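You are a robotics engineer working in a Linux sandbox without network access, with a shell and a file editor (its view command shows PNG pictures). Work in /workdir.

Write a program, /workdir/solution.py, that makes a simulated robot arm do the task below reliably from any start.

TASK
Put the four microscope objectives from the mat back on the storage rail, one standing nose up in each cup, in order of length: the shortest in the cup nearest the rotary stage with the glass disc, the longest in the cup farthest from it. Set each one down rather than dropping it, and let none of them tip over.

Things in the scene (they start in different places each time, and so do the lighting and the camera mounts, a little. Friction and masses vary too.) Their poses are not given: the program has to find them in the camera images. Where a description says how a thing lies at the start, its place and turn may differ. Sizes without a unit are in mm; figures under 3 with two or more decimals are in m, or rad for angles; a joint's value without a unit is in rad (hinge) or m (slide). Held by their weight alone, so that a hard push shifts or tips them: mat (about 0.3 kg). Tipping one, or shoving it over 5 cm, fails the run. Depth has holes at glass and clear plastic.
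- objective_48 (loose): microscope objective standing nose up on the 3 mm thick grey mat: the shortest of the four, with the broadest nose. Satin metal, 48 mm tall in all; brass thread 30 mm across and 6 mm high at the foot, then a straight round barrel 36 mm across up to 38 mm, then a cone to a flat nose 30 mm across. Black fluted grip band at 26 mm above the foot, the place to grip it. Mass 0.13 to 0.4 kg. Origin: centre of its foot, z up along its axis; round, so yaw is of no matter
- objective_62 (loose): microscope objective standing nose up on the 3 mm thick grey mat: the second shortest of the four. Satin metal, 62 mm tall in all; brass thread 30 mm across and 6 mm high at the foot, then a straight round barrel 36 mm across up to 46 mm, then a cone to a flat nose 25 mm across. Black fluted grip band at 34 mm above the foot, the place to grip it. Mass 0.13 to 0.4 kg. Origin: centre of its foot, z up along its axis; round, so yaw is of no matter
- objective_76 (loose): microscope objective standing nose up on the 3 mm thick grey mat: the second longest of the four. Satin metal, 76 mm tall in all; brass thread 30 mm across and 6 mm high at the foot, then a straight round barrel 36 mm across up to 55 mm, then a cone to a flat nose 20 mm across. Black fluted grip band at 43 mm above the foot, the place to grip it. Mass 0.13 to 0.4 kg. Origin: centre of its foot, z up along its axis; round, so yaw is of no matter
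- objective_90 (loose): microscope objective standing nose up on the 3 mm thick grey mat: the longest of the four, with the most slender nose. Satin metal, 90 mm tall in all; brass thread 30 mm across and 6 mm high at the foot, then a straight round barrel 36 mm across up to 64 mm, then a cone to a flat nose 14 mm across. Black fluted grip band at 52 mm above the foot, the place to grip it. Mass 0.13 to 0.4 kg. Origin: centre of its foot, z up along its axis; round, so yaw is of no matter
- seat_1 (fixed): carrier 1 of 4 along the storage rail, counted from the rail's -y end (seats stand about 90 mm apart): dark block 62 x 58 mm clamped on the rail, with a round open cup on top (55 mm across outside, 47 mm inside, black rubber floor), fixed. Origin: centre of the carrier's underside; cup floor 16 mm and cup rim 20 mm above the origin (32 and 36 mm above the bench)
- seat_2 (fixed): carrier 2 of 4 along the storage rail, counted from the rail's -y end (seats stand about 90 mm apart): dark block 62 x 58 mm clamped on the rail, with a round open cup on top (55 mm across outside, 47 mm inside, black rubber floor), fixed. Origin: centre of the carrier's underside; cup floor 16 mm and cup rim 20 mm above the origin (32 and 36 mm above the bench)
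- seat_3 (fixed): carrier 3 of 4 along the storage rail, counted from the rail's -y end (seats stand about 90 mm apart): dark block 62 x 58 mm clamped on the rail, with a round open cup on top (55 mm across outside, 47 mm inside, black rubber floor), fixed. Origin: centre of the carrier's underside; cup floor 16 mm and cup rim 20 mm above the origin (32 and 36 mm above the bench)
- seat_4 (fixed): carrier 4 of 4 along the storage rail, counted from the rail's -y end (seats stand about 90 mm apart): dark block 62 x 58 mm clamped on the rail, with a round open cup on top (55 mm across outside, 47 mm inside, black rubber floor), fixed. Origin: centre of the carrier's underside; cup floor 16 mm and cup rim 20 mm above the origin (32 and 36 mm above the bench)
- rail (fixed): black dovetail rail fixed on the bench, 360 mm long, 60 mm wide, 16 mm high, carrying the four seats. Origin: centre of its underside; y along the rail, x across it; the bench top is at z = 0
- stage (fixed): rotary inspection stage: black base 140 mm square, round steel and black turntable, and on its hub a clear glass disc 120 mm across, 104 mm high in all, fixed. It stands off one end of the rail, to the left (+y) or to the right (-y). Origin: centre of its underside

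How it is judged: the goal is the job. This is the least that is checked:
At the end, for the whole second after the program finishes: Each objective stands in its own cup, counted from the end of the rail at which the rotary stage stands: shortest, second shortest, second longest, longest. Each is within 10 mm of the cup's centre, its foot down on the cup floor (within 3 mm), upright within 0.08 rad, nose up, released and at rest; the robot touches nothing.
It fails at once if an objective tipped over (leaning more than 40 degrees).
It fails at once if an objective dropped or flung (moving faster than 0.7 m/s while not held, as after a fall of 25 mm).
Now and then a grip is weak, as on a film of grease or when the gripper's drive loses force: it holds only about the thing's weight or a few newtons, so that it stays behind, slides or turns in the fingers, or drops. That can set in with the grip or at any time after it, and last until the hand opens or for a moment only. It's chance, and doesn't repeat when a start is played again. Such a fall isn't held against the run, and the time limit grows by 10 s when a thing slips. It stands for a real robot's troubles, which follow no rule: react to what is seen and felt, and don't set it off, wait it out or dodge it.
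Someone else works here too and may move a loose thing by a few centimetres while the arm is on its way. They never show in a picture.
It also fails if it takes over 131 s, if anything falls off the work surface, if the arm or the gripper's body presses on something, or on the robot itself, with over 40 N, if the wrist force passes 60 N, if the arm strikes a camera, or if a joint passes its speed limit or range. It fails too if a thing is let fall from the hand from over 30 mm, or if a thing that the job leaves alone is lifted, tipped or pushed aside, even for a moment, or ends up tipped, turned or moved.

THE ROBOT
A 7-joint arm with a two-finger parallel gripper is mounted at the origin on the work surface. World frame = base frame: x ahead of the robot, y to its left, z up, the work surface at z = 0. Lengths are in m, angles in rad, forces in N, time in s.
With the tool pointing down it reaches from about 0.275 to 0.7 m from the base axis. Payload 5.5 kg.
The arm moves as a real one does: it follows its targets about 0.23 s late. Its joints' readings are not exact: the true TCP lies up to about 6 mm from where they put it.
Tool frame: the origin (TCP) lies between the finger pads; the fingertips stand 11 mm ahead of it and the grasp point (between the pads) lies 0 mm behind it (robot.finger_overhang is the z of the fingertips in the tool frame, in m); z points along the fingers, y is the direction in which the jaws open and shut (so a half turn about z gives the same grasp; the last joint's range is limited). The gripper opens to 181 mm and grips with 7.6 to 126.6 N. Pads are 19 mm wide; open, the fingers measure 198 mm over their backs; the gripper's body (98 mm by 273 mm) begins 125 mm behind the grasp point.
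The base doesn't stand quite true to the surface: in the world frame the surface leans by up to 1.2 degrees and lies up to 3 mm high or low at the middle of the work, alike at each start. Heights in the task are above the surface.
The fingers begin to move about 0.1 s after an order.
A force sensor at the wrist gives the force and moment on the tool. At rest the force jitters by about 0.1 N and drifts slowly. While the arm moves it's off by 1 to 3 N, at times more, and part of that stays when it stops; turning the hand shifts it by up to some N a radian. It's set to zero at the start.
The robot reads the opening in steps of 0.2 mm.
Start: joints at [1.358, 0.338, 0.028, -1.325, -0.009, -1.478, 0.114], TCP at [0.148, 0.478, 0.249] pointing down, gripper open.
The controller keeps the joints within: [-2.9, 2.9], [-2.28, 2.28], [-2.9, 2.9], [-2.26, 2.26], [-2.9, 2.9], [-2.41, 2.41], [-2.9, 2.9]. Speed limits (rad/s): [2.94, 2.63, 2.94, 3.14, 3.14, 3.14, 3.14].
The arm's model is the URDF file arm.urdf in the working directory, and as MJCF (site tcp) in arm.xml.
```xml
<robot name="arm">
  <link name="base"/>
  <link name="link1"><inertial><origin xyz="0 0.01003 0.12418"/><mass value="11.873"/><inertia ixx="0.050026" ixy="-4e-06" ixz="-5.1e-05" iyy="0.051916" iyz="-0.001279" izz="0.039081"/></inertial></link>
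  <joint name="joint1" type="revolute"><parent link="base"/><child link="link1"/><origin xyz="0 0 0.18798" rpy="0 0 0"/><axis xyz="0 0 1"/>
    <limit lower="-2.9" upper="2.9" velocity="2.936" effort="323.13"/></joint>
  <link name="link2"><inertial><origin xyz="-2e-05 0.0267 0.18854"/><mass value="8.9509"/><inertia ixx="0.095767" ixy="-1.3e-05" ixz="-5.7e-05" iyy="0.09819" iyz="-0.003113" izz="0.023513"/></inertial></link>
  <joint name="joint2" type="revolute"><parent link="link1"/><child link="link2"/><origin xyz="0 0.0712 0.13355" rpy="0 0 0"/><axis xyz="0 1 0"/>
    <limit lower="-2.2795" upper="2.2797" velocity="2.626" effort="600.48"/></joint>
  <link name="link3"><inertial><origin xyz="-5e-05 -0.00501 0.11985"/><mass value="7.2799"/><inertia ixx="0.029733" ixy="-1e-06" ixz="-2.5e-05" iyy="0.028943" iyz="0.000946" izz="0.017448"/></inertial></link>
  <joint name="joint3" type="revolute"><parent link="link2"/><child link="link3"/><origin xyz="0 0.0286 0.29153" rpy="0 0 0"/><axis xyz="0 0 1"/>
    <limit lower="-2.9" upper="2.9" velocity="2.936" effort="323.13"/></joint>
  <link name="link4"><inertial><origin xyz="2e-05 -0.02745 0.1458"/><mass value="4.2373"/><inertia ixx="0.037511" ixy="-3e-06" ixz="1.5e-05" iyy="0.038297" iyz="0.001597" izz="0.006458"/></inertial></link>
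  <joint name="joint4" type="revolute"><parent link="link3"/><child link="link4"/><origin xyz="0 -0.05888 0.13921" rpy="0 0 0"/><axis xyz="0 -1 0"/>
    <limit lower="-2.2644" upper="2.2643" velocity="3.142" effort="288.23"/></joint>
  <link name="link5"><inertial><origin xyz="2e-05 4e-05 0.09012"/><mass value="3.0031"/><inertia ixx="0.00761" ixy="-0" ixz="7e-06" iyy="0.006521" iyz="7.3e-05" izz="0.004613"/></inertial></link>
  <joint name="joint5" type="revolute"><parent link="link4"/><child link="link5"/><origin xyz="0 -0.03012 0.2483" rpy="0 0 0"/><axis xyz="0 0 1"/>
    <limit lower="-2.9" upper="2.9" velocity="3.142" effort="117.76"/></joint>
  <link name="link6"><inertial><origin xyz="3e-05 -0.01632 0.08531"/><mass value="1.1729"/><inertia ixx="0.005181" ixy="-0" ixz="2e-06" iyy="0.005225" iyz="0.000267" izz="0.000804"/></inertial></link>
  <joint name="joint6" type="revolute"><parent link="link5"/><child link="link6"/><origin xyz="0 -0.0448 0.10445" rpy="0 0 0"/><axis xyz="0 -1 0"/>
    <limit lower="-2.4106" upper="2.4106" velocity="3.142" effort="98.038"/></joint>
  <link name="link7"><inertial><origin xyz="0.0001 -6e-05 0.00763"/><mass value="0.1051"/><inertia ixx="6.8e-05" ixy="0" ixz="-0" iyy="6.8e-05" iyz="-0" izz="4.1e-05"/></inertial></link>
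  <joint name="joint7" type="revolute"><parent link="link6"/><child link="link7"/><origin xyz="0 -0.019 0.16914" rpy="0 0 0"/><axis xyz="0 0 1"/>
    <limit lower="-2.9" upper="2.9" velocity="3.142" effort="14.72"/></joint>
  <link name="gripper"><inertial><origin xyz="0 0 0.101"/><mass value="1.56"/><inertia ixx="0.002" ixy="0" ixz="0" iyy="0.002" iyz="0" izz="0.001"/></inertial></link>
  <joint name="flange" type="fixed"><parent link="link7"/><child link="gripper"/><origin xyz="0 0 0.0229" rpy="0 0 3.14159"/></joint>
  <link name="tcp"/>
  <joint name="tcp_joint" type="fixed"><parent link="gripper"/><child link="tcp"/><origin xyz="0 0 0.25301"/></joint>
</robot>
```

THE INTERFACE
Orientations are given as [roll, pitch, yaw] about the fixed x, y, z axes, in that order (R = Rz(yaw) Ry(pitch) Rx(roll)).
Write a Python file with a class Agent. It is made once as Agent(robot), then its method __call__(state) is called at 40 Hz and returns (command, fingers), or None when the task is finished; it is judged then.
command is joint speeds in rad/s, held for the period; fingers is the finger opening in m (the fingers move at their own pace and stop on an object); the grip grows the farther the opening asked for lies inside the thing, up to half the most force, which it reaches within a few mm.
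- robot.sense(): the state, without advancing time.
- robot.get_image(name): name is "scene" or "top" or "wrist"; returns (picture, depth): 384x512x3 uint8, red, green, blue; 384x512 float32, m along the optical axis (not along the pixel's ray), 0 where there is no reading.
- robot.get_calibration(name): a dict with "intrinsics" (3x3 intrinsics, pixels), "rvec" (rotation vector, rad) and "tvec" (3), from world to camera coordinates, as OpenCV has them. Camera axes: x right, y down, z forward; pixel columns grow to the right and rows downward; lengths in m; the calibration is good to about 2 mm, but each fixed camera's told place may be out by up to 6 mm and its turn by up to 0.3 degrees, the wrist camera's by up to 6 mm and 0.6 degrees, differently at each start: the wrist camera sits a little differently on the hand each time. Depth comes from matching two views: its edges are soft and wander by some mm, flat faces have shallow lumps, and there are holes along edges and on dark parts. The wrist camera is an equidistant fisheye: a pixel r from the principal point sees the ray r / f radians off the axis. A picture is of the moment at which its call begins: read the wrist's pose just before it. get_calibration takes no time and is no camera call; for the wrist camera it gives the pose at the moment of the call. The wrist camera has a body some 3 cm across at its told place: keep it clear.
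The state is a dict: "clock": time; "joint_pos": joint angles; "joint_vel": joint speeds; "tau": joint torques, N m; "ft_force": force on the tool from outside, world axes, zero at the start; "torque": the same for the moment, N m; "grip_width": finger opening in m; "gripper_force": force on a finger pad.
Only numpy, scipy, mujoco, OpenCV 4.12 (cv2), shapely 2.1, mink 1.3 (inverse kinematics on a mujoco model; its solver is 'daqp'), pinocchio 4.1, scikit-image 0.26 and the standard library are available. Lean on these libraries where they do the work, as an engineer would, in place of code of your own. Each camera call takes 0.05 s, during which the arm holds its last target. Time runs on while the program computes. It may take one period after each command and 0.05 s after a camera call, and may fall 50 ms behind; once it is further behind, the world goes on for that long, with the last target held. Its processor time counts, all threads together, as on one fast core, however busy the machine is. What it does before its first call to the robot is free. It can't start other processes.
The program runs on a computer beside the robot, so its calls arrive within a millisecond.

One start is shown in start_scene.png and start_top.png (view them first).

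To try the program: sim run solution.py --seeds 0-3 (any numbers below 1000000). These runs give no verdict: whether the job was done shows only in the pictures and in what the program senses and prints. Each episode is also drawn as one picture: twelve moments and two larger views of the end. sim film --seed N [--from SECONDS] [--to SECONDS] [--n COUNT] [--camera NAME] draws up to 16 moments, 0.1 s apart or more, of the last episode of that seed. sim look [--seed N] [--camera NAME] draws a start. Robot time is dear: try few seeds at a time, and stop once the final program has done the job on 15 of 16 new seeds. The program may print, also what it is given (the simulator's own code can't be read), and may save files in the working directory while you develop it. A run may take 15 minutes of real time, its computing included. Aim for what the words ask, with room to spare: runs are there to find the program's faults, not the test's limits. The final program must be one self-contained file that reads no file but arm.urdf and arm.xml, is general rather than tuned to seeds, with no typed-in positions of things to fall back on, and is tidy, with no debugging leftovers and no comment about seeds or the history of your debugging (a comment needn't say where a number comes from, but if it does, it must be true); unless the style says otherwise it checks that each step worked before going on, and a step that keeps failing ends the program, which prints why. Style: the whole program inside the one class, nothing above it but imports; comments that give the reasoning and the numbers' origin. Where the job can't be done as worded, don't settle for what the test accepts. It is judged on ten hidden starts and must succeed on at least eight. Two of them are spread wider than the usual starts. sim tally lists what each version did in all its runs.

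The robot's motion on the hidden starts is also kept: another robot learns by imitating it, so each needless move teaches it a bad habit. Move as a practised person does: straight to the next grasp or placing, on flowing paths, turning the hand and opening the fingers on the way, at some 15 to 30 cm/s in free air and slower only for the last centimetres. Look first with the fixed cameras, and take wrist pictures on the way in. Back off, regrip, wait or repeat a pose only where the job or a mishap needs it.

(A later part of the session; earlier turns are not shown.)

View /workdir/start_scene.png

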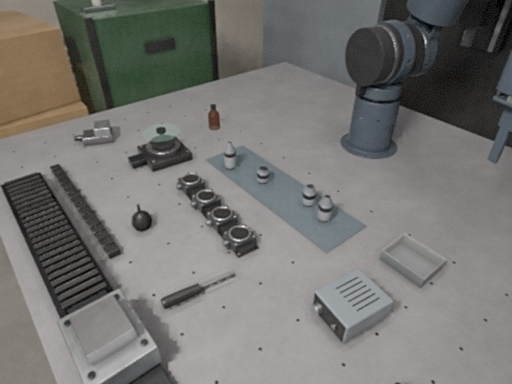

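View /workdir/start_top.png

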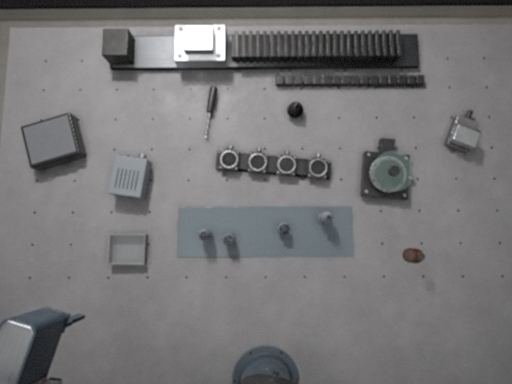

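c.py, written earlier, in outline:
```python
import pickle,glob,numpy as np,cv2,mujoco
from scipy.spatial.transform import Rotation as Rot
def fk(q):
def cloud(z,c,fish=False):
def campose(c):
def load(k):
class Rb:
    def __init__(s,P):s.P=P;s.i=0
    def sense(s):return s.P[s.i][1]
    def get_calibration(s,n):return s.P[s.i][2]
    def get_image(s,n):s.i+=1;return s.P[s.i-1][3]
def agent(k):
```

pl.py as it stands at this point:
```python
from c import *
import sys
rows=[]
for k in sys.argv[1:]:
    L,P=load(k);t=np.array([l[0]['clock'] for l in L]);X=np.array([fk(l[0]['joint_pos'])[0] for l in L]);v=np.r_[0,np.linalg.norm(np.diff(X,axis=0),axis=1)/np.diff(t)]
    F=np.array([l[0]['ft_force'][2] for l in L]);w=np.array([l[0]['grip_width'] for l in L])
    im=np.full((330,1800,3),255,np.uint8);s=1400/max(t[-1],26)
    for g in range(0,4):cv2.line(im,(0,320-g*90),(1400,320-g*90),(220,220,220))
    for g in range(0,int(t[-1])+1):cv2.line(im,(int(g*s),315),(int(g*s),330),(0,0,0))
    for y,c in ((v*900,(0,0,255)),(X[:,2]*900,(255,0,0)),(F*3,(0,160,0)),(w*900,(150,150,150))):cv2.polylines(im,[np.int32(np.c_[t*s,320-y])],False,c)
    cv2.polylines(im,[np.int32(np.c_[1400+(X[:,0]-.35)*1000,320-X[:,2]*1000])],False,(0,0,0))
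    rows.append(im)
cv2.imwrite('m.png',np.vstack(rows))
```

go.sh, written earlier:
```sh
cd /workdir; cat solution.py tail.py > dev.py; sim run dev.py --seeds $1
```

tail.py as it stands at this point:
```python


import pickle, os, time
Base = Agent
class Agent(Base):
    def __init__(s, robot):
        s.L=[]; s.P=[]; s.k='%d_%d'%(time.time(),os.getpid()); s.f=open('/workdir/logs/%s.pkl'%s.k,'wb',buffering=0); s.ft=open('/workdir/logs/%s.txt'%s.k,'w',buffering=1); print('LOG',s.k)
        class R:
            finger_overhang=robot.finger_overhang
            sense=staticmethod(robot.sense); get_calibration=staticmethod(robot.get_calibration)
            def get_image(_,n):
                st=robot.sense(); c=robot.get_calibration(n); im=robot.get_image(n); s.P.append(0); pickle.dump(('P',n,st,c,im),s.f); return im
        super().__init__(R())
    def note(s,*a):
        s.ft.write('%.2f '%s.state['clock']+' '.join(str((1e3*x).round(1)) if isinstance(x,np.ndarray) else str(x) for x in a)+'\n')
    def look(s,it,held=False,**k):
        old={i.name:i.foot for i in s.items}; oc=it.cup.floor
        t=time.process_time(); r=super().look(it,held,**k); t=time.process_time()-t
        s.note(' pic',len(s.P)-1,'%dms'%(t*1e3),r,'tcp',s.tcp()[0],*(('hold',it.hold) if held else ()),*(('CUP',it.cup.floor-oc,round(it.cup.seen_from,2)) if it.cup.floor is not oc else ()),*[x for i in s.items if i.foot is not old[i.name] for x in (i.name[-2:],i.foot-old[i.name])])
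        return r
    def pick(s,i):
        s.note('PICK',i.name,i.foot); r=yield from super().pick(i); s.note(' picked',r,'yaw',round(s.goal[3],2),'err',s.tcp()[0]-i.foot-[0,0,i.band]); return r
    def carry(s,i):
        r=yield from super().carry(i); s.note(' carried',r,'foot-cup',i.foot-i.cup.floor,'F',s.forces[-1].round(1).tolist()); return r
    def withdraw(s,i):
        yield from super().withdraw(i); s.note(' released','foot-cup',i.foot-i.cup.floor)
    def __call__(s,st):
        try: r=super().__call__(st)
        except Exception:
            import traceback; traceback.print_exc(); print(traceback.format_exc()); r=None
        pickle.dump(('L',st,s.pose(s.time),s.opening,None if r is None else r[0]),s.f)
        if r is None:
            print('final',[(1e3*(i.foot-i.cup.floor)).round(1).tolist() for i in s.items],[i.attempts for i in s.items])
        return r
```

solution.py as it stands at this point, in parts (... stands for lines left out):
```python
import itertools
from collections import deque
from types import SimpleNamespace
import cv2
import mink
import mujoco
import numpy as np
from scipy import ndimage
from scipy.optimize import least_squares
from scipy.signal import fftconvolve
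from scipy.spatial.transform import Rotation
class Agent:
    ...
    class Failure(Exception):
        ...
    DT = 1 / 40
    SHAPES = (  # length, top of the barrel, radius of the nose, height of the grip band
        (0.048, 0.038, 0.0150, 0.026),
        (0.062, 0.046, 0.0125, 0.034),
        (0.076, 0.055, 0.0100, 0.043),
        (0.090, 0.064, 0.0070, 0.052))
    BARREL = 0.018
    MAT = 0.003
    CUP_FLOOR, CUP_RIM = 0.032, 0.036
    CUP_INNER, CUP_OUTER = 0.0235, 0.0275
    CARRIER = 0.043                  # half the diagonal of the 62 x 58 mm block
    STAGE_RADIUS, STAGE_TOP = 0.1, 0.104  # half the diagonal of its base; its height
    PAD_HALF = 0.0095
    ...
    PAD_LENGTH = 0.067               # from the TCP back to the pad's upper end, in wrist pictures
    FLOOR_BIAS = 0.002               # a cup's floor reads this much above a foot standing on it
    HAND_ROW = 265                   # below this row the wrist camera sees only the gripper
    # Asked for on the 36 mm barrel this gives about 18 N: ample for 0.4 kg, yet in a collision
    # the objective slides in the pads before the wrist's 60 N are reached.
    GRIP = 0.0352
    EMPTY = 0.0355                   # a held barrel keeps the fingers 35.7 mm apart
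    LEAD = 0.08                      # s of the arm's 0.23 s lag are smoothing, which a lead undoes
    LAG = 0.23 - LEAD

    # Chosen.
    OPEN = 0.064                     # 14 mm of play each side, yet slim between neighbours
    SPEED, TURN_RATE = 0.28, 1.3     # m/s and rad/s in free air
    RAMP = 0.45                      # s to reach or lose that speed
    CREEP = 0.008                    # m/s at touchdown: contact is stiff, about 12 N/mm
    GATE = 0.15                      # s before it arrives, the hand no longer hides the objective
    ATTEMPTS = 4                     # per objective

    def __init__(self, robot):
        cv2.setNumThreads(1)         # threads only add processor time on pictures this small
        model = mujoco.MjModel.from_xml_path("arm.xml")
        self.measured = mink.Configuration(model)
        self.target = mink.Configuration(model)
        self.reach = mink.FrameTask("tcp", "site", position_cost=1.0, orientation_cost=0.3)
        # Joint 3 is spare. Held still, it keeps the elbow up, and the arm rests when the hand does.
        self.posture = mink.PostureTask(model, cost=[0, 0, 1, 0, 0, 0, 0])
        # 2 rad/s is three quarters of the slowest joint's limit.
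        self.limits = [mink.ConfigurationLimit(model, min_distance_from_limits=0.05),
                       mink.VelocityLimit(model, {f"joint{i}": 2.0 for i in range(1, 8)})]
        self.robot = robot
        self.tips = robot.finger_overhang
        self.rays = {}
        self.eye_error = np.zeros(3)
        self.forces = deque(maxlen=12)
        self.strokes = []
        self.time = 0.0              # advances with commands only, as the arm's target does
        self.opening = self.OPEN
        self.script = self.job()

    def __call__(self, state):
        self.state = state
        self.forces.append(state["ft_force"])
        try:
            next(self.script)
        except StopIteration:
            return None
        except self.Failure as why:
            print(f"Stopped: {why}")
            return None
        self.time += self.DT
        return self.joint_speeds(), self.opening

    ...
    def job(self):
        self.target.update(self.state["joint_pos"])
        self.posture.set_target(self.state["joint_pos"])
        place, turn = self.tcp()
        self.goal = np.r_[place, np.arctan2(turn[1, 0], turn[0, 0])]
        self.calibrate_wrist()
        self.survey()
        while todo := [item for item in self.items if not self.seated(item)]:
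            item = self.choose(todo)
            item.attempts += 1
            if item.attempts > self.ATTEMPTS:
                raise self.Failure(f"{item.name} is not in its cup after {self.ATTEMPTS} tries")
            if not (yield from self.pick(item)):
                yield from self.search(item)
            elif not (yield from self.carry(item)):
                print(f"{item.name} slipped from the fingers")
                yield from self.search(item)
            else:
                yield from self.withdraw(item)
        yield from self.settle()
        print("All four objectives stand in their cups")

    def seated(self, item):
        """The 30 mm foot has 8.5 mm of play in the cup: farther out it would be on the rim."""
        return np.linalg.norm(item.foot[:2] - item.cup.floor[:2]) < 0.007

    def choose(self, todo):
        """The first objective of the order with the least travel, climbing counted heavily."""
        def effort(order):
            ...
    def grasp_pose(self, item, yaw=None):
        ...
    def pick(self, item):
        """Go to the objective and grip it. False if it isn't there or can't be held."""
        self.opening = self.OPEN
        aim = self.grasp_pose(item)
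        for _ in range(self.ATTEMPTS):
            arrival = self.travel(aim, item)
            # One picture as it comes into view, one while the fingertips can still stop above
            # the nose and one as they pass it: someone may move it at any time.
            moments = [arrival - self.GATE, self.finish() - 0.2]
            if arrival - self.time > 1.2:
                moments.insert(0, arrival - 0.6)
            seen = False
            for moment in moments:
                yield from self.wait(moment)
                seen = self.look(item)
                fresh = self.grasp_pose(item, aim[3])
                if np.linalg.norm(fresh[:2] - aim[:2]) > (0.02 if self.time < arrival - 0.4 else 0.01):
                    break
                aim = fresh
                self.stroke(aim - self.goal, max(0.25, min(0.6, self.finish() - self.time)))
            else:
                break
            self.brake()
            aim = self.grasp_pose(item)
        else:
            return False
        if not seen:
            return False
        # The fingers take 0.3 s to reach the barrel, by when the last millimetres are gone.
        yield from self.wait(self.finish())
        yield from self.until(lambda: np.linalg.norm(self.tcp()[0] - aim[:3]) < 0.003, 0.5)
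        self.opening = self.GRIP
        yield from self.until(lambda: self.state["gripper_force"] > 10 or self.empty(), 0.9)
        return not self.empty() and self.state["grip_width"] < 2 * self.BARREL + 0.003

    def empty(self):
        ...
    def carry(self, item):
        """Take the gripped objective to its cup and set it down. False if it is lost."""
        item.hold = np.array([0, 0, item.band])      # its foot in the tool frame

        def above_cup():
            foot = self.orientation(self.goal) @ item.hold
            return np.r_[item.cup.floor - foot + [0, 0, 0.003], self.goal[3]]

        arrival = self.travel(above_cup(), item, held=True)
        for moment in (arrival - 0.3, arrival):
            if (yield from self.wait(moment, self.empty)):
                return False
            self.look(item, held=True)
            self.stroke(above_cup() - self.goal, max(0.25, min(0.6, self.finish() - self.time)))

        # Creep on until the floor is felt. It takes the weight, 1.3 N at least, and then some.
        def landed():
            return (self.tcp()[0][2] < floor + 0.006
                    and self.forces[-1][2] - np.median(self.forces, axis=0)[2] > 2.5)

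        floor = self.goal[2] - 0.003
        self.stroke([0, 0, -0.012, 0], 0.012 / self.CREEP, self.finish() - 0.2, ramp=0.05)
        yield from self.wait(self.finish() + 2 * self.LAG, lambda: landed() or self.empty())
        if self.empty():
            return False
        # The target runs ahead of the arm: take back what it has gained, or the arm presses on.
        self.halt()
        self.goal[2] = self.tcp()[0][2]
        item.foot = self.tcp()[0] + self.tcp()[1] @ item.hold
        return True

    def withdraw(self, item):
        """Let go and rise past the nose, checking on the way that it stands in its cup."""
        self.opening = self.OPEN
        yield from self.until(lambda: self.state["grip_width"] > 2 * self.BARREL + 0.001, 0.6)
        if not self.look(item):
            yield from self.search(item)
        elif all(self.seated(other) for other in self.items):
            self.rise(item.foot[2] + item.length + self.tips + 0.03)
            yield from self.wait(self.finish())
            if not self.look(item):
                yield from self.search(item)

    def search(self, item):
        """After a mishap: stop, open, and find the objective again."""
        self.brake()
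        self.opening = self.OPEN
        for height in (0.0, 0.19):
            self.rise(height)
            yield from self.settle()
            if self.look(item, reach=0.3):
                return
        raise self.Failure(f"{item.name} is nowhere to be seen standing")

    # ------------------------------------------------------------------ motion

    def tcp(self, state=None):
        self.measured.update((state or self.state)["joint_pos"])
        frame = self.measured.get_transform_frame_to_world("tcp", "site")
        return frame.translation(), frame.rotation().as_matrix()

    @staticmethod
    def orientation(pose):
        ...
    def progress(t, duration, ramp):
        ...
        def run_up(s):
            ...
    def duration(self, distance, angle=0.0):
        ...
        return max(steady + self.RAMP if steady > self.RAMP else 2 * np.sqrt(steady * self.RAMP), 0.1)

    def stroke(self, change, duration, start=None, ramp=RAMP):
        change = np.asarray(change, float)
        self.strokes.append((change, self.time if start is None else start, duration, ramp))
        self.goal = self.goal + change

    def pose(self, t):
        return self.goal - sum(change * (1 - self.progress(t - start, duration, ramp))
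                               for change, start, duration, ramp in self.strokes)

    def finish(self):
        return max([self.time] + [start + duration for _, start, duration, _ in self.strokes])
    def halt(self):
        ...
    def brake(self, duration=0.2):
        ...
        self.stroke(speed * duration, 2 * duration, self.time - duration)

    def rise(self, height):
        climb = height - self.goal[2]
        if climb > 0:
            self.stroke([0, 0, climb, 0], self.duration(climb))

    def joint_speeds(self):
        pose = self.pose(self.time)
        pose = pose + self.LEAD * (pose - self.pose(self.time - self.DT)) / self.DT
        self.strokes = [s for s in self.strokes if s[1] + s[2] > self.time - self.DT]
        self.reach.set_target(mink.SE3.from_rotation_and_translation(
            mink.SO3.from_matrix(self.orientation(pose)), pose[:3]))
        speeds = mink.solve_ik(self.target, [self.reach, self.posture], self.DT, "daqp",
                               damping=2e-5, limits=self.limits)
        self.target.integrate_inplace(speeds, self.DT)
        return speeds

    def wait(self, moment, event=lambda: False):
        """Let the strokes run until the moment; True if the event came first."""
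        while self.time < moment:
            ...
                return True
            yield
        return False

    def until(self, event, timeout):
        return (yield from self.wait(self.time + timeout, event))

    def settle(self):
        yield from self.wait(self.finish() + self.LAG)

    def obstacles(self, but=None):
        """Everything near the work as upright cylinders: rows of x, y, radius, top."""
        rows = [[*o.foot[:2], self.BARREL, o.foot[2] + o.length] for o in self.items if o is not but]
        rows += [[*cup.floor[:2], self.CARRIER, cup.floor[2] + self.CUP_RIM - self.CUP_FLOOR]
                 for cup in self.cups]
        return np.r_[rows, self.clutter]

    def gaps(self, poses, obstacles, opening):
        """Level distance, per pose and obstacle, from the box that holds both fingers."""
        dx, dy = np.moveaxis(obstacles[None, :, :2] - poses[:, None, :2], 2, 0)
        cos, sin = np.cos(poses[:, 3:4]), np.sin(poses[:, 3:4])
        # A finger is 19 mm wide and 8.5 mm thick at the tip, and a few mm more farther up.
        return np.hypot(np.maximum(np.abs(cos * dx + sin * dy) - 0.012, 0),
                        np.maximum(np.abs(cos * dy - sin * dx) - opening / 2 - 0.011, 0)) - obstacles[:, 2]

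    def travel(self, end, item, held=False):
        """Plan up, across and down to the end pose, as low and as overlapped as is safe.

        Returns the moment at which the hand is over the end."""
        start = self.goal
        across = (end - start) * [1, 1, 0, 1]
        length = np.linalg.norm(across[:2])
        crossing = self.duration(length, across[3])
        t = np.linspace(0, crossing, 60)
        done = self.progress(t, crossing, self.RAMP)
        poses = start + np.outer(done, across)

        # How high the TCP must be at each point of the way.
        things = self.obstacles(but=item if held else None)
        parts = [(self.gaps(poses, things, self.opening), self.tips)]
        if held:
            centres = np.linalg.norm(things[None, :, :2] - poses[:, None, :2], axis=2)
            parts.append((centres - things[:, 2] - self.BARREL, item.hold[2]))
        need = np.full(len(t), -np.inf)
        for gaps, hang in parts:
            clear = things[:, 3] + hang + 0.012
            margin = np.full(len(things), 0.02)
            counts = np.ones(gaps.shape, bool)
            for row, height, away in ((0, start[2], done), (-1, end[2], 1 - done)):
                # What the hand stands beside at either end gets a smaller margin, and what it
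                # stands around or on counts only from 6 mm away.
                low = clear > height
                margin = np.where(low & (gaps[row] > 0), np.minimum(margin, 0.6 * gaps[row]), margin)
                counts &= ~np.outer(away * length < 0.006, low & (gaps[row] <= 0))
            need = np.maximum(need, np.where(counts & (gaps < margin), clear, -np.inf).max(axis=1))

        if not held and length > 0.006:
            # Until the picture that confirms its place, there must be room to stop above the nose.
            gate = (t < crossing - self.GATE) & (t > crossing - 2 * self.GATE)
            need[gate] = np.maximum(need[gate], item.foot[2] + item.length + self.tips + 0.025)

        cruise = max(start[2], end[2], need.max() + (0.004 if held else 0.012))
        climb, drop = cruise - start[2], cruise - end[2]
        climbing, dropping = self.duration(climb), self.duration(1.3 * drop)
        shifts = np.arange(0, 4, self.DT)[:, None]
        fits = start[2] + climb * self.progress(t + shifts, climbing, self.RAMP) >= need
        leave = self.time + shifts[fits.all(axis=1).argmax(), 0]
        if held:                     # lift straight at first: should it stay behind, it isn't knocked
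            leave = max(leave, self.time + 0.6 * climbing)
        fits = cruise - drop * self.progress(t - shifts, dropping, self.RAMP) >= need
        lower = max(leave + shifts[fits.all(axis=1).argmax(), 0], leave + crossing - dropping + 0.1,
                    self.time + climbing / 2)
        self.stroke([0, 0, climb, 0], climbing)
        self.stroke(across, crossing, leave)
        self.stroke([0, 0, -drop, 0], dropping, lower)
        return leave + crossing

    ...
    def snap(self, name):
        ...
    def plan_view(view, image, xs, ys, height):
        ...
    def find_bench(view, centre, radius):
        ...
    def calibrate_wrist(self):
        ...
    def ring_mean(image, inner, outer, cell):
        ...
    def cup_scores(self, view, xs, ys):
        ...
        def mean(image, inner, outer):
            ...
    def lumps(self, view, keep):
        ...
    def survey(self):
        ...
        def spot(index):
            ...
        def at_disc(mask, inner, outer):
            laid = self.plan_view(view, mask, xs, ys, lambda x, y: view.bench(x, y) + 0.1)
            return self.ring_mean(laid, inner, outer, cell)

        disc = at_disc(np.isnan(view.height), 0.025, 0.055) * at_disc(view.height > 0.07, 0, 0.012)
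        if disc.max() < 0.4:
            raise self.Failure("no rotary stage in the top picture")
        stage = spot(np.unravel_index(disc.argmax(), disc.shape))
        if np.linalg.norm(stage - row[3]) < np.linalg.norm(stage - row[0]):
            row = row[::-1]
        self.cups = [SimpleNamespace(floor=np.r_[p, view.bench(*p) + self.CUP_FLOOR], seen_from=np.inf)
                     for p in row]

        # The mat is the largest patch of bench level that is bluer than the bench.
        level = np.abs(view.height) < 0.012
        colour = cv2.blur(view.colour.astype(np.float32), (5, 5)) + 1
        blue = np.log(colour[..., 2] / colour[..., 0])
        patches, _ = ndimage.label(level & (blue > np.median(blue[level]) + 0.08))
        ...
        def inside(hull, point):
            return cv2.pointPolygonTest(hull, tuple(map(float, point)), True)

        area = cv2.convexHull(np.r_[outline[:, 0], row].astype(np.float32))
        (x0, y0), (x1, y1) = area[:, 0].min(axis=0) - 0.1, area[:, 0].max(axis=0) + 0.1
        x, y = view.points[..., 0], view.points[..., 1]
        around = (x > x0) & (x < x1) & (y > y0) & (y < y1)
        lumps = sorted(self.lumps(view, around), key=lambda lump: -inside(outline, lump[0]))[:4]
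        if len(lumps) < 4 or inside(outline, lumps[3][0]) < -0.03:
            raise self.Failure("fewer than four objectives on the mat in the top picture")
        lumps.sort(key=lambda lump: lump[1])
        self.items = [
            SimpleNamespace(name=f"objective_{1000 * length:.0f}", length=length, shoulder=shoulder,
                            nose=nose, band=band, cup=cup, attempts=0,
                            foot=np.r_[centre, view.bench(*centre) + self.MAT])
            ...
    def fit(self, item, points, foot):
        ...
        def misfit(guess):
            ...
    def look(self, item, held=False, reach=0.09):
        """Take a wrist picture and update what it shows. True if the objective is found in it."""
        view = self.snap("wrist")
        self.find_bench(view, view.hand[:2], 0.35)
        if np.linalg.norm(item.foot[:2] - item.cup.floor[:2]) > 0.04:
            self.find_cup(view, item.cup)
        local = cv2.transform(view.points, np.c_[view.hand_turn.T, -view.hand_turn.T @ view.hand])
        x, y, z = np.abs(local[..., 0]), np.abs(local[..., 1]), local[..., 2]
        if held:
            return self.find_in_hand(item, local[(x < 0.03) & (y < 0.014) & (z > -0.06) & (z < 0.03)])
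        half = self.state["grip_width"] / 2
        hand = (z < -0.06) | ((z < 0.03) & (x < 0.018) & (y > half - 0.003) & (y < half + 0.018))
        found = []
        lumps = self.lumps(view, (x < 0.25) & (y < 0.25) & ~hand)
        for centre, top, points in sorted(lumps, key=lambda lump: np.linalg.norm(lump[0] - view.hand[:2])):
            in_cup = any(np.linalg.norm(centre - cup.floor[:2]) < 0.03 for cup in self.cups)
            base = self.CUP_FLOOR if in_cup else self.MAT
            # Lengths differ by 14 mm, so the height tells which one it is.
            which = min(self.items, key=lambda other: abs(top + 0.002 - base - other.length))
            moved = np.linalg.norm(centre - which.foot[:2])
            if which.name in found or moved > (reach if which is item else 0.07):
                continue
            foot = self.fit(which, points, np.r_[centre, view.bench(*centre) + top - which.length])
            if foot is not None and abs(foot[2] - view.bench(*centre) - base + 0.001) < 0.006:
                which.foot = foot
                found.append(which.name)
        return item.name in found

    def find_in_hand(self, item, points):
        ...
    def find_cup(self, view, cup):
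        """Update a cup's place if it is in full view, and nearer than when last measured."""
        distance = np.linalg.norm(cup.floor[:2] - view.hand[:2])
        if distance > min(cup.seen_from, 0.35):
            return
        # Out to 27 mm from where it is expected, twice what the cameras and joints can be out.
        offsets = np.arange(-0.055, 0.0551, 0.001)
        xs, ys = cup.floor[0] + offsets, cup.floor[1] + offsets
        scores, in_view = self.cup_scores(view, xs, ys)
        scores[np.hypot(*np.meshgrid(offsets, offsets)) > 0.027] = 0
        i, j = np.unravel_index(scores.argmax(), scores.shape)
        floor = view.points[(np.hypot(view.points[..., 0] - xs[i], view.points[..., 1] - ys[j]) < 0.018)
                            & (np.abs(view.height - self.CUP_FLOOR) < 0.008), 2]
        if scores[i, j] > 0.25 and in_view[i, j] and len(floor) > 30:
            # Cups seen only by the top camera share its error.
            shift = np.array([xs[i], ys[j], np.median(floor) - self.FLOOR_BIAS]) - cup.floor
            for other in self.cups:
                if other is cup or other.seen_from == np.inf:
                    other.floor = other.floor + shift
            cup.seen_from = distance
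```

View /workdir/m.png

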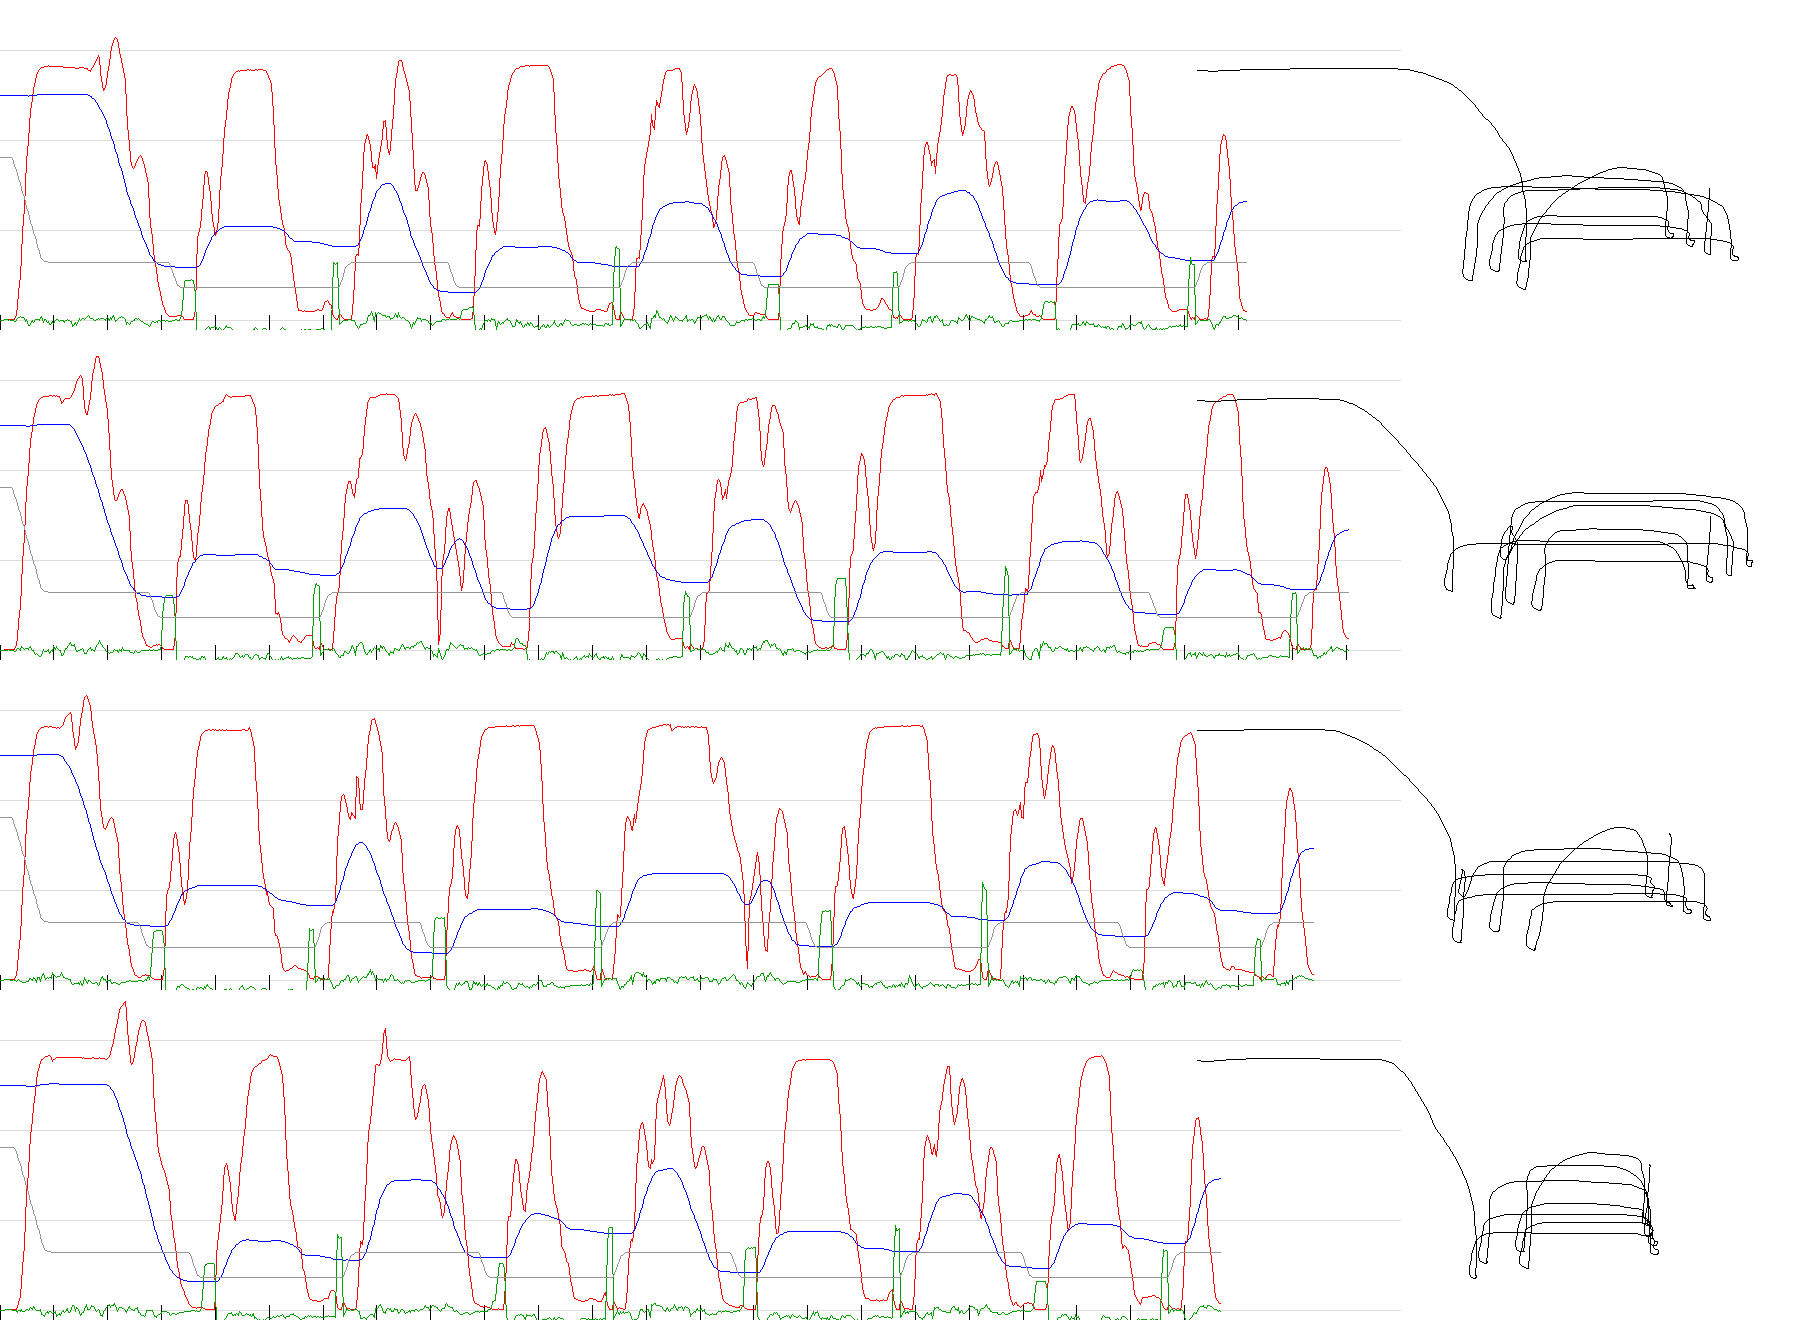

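```bash
cd /workdir; cat > idn2.py <<'E'
from c import *
rows=[[] for _ in range(7)]
for k in ('17227','17228','17234','17230'):
    L,P=load(k);L=L[:-1]
    t=np.array([l[0]['clock'] for l in L]);q=np.array([l[0]['joint_pos'] for l in L]);qd=np.array([l[0]['joint_vel'] for l in L]);v=np.array([l[3] for l in L])
    U=q[0]+np.cumsum(v,0)*.025;tu=np.r_[t[1:],t[-1]+.025]
    T=np.arange(.5,t[-1]-.5,.025)
    for j in range(7):
        u=np.interp(T,tu,U[:,j]);f=lambda d:np.interp(T+d,t,q[:,j]);g=lambda d:np.interp(T+d,t,qd[:,j])
        d=.15;rows[j].append(np.c_[u-f(d),g(d),(g(d+.05)-g(d-.05))/.1,np.tanh(g(d)/.01)])
for j in range(7):
    A=np.vstack(rows[j]);c=np.linalg.lstsq(A[:,1:],A[:,0],rcond=None)[0];print(j,c,(A[:,0]-A[:,1:]@c).std(),A[:,1].std())
L,P=load('17234');U=L[0][0]['joint_pos']+np.cumsum([l[3] for l in L[:-1]],0)*.025
i0=[i for i,l in enumerate(L) if l[0]['clock']>5.9][0]
for i in range(i0,i0+22):print('%.3f'%L[i][0]['clock'],((U[i]-L[i0][0]['joint_pos'])*1e3).round(1)[[1,3,5]],((L[i][0]['joint_pos']-L[i0][0]['joint_pos'])*1e3).round(1)[[1,3,5]],L[i][0]['tau'].round(1)[[1,3,5]])
E
python idn2.py
```

```text
0 [ 0.0709 -0.003   0.0023] 0.0020528757955052897 0.23782632596934186
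1 [ 0.0727 -0.0012  0.0043] 0.002837076780687802 0.2502967546523815
2 [-0.1122  0.0017  0.001 ] 0.00037962221321560547 0.001164991145657205
3 [ 0.074  -0.0042  0.0043] 0.0035970432773782903 0.4093340631550662
4 [-0.0232  0.0088  0.0048] 0.0028010468871499028 0.006135276746784591
5 [ 0.0733 -0.0053  0.0027] 0.0036962219300630777 0.25699517601446725
6 [ 0.0719 -0.006   0.0015] 0.002189268157633704 0.2229022898620712
5.925 [-0.7  1.3 -3.8] [0. 0. 0.] [-51.    4.8   3.5]
5.950 [-1.8  3.1 -6.8] [ 0. -0. -0.] [-51.6   5.3   3.1]
5.975 [ -3.6   6.2 -11.6] [ 0. -0. -0.] [-52.3   5.9   2.6]
6.000 [ -6.   10.4 -18.3] [ 0. -0. -0.] [-53.8   6.8   2. ]
6.025 [ -9.   15.9 -26.8] [ 0. -0. -0.] [-57.1   8.8   0.9]
6.050 [-12.5  22.6 -37. ] [ 0. -0. -0.] [-62.8  12.5  -0.8]
6.075 [-16.5  30.5 -48.8] [ 0. -0. -0.] [-71.9  18.5  -3.6]
6.100 [-20.6  39.4 -61.9] [ 0.  -0.  -0.2] [-85.   27.5  -6.4]
6.125 [-24.9  49.2 -76. ] [ 0.  0. -2.] [-102.5   40.    -7. ]
6.150 [-29.1  59.6 -90.6] [ 0.   0.1 -5.6] [-123.6   54.3   -6.6]
6.175 [ -33.3   70.1 -105.3] [ -0.1   0.9 -11. ] [-141.8   63.3   -6. ]
6.200 [ -37.8   79.4 -119.1] [ -0.7   3.2 -17.6] [-154.4   67.3   -5.6]
6.225 [ -42.9   86.7 -131.4] [ -1.9   7.3 -25.2] [-161.7   67.9   -5.7]
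6.250 [ -48.6   91.3 -141.8] [ -3.9  12.9 -33.6] [-158.4   63.2   -5.5]
6.275 [ -55.1   92.8 -149.7] [ -6.4  19.7 -42.7] [-152.4   58.2   -5.8]
6.300 [ -62.3   90.9 -155.1] [ -9.6  27.2 -52.5] [-146.3   53.8   -5.9]
6.325 [ -70.4   85.3 -157.6] [-13.2  35.1 -62.9] [-141.4   49.5   -5.8]
6.350 [ -79.3   76.2 -157.3] [-17.2  42.9 -73.6] [-138.4   44.9   -5.5]
6.375 [ -88.8   63.7 -154.3] [-21.5  50.4 -84.2] [-137.2   40.1   -5.1]
6.400 [ -99.    48.2 -149. ] [-26.2  57.  -94.4] [-137.7   35.1   -4.7]
6.425 [-109.7   30.1 -141.6] [ -31.3   62.5 -103.9] [-139.4   30.1   -4.5]
6.450 [-120.6    9.6 -132. ] [ -36.8   66.3 -112.3] [-141.9   25.4   -4.2]
```

```bash
cd /workdir; python - <<'E'
s=open('solution.py').read()
def rep(a,b):
    global s
    assert s.count(a)==1,(a,s.count(a)); s=s.replace(a,b)
def between(a,b,new):
    global s
    i=s.index(a); j=s.index(b,i) if b else len(s); s=s[:i]+new+s[j:]
rep("    LAG = 0.23 - LEAD\n","""    LAG = 0.23 - LEAD
    # Friction keeps a moving joint this far (rad) behind its target; 80 % of what was measured.
    STICTION = 0.8 * np.array([0.0023, 0.0043, 0, 0.0043, 0.0048, 0.0027, 0.0015])
""")
rep("""        self.target.integrate_inplace(speeds, self.DT)
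        return speeds
""","""        self.target.integrate_inplace(speeds, self.DT)
        # Run ahead by the stiction, or the light wrist starts before the shoulder and the hand swerves.
        ahead = np.clip(self.ahead + 3 * speeds * self.DT, -self.STICTION, self.STICTION)
        speeds, self.ahead = speeds + (ahead - self.ahead) / self.DT, ahead
        return speeds
""")
rep("        self.strokes = []\n","        self.strokes = []\n        self.ahead = np.zeros(7)\n")
between("        while todo :=","    def seated",'''        while True:
            todo = [item for item in self.items if not self.seated(item)]
            unchecked = [item for item in self.items if item.unchecked]
            if todo:
                yield from self.move(self.choose(todo))
            elif unchecked:
                yield from self.search(unchecked[0])
            else:
                break
        print("All four objectives stand in their cups")

    def move(self, item):
        """One try at taking an objective to its cup."""
        item.attempts += 1
        if item.attempts > self.ATTEMPTS:
            raise self.Failure(f"{item.name} is not in its cup after {self.ATTEMPTS} tries")
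        if not (yield from self.pick(item)):
            print(f"No grip on {item.name}")
            yield from self.search(item)
        elif not (yield from self.carry(item)):
            print(f"{item.name} slipped from the fingers")
            yield from self.search(item)
        else:
            # The fingers are off the barrel in 0.13 s, before the arm answers the next order.
            self.opening = self.OPEN
            item.unchecked = True    # until a picture shows it standing on its own
            yield from self.wait(self.time + 0.05)

''')
between("    def withdraw","    # ------------------------------------------------------------------ motion",'''    def search(self, item):
        """Open the hand and look down on the objective from where it was last; then from higher."""
        self.brake()
        self.opening = self.OPEN
        for above in (item.length + self.tips + 0.025, 0.16):
            pose = np.r_[item.foot + [0, 0, above], self.goal[3]]
            if np.linalg.norm(pose[:2] - self.goal[:2]) < 0.02:
                pose[:2] = self.goal[:2]
            self.travel(pose)
            yield from self.wait(self.finish() + self.LAG)
            if self.look(item, reach=0.3):
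                return
        raise self.Failure(f"{item.name} is nowhere to be seen standing")

''')
between("    def rise","    def joint_speeds","")
between("    def settle","    def obstacles","")
between("        for _ in range(self.ATTEMPTS):\n            arrival","        self.opening = self.GRIP",'''        for retry in range(self.ATTEMPTS):
            arrival = self.travel(aim, wary_of=None if retry else item)
            # One picture while the fingertips can still stop above the nose and one as they pass
            # it, as someone may move it at any time. An earlier one shows the objective just set
            # down, or on the first way in the error of the top camera.
            moments = [arrival - self.GATE, self.finish() - 0.2]
            early = self.time + 0.55 if any(other.unchecked for other in self.items) else arrival - 0.6
            if self.time < early < moments[0] - 0.2:
                moments.insert(0, early)
            for moment in moments:
                yield from self.wait(moment)
                seen = self.look(item)
                fresh = self.grasp_pose(item, aim[3])
                # What the fingers' play covers is corrected on the way down; more needs a new plan.
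                if np.linalg.norm(fresh[:2] - aim[:2]) > (0.012 if moment > arrival - 0.5 else 0.02):
                    break
                aim = fresh
                self.correct(aim)
            else:
                break
            self.brake()
            aim = self.grasp_pose(item)
        else:
            return False
        if not seen:
            return False
        # The fingers take 0.3 s to reach the barrel, by when the arm has come to rest.
        yield from self.wait(self.finish() - 0.05)
        yield from self.until(lambda: np.linalg.norm(self.tcp()[0] - aim[:3]) < 0.004, 0.5)
''')
rep("""            self.stroke(above_cup() - self.goal, max(0.25, min(0.6, self.finish() - self.time)))
""","""            self.correct(above_cup())
""")
rep("    def pose(self, t):","""    def correct(self, end):
        self.stroke(end - self.goal, np.clip(self.finish() - self.time, 0.2, 0.4))

    def pose(self, t):""")
rep("self.travel(above_cup(), item, held=True)","self.travel(above_cup(), held=item)")
rep("def travel(self, end, item, held=False):","def travel(self, end, held=None, wary_of=None):")
rep("self.obstacles(but=item if held else None)","self.obstacles(but=held)")
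rep("self.BARREL, item.hold[2]))","self.BARREL, held.hold[2]))")
rep("if not held and length > 0.006:","if wary_of and length > 0.02:")
rep("item.foot[2] + item.length + self.tips + 0.025)\n\n        cruise = max(start[2], end[2], need.max() + (0.004 if held else 0.012))","""wary_of.foot[2] + wary_of.length + self.tips + 0.025)

        # A little higher than needed lets the corners be rounded.
        cruise = max(start[2], end[2])
        if need.max() > cruise:
            cruise = need.max() + (0.004 if held else 0.012)""")
rep("attempts=0,\n","attempts=0, unchecked=False, rough=True,\n")
rep("""                which.foot = foot
""","""                self.share_error(which, foot - which.foot)
                which.foot, which.unchecked = foot, False
""")
between("            # Cups seen only",None,'''            place = np.array([xs[i], ys[j], np.median(floor) - self.FLOOR_BIAS])
            self.share_error(cup, place - cup.floor)
            cup.floor, cup.seen_from = place, distance

    def share_error(self, thing, shift):
        """Pass a thing's first correction on to those that only the top camera has seen so far.

        Over 20 mm is more than the cameras and joints account for: that thing was moved."""
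        first, thing.rough = thing.rough, False
        if first and np.linalg.norm(shift) < 0.02:
            for item in self.items:
                item.foot = item.foot + shift * item.rough
            for cup in self.cups:
                cup.floor = cup.floor + shift * cup.rough
''')
rep("seen_from=np.inf)\n                     for p in row]","rough=True,\n                                     seen_from=np.inf) for p in row]")
open('solution.py','w').write(s)
s=open('tail.py').read()
between("    def withdraw","    def __call__","""    def search(s,i):
        s.note('SEARCH',i.name); yield from super().search(i); s.note(' found','foot-cup',i.foot-i.cup.floor)
""")
rep("if it.cup.floor is not oc","if (it.cup.floor != oc).any()")
rep("if i.foot is not old[i.name]","if (i.foot != old[i.name]).any()")
open('tail.py','w').write(s)
E
mkdir -p old; mv logs/* old; sh go.sh 4-11 | grep -v drawn; python pl.py $(ls logs/*.pkl | head -4 | sed 's/.*_//;s/.pkl//')
```

View /workdir/m.png

```text
seed 4: ran (22.88 s, 0.06 s of it while the program computed)
  peaks (forces smoothed over 0.04 s; joint_speed as a share of its limit): {'wrist_N': 30.33, 'joint_speed': 0.46}
  printed:
    LOG 1799224166_25837
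    All four objectives stand in their cups
    final [[-1.6, -0.2, 0.7], [-0.1, -1.2, 0.4], [0.6, -1.8, 0.6], [0.5, -1.7, -0.8]] [1, 1, 1, 1]
seed 5: ran (22.52 s, 0.05 s of it while the program computed)
  peaks (forces smoothed over 0.04 s; joint_speed as a share of its limit): {'wrist_N': 33.13, 'joint_speed': 0.46}
  printed:
    LOG 1799224166_25840
    All four objectives stand in their cups
    final [[-0.2, 0.2, 1.9], [0.7, -1.0, 0.4], [1.5, -1.8, -0.0], [2.2, -0.7, -0.5]] [1, 1, 1, 1]
seed 6: ran (23.02 s, 0.07 s of it while the program computed)
  peaks (forces smoothed over 0.04 s; joint_speed as a share of its limit): {'wrist_N': 32.11, 'joint_speed': 0.41}
  printed:
    LOG 1799224166_25838
    All four objectives stand in their cups
    final [[1.0, -1.9, 0.9], [0.1, -0.5, 0.0], [1.7, 0.1, 1.0], [1.0, -1.4, 0.7]] [1, 1, 1, 1]
seed 7: ran (22.37 s)
  peaks (forces smoothed over 0.04 s; joint_speed as a share of its limit): {'wrist_N': 34.01, 'joint_speed': 0.36}
  printed:
    LOG 1799224166_25842
    All four objectives stand in their cups
    final [[1.9, -3.3, 0.4], [1.6, -3.0, 1.1], [1.2, 0.7, -4.5], [1.7, -1.6, 1.4]] [1, 1, 1, 1]
seed 8: ran (22.05 s)
  peaks (forces smoothed over 0.04 s; joint_speed as a share of its limit): {'wrist_N': 34.91, 'joint_speed': 0.49}
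  printed:
    LOG 1799224231_30288
    All four objectives stand in their cups
    final [[2.3, -1.1, 0.9], [-0.5, -2.1, 1.0], [-0.4, -2.4, 2.1], [2.2, -1.9, 1.2]] [1, 1, 1, 1]
seed 9: ran (22.27 s)
  peaks (forces smoothed over 0.04 s; joint_speed as a share of its limit): {'wrist_N': 36.63, 'joint_speed': 0.36}
  printed:
    LOG 1799224232_30323
    All four objectives stand in their cups
    final [[0.9, -3.6, 0.3], [1.2, -1.6, -0.4], [1.7, -2.3, -1.3], [1.2, -3.7, -2.4]] [1, 1, 1, 1]
seed 10: ran (23.65 s, 0.1 s of it while the program computed)
  peaks (forces smoothed over 0.04 s; joint_speed as a share of its limit): {'wrist_N': 38.65, 'joint_speed': 0.4}
  printed:
    LOG 1799224233_30343
    All four objectives stand in their cups
    final [[1.4, 0.0, 0.3], [2.3, 0.7, 0.2], [0.2, -2.7, 0.2], [0.5, -0.9, -0.4]] [1, 1, 1, 1]
seed 11: ran (22.02 s)
  peaks (forces smoothed over 0.04 s; joint_speed as a share of its limit): {'wrist_N': 35.18, 'joint_speed': 0.35}
  printed:
    LOG 1799224234_30370
    All four objectives stand in their cups
    final [[-0.3, -1.1, 2.1], [-0.2, -2.6, 2.1], [0.5, -4.1, 0.8], [2.3, -2.0, -1.3]] [1, 1, 1, 1]
8 run
```

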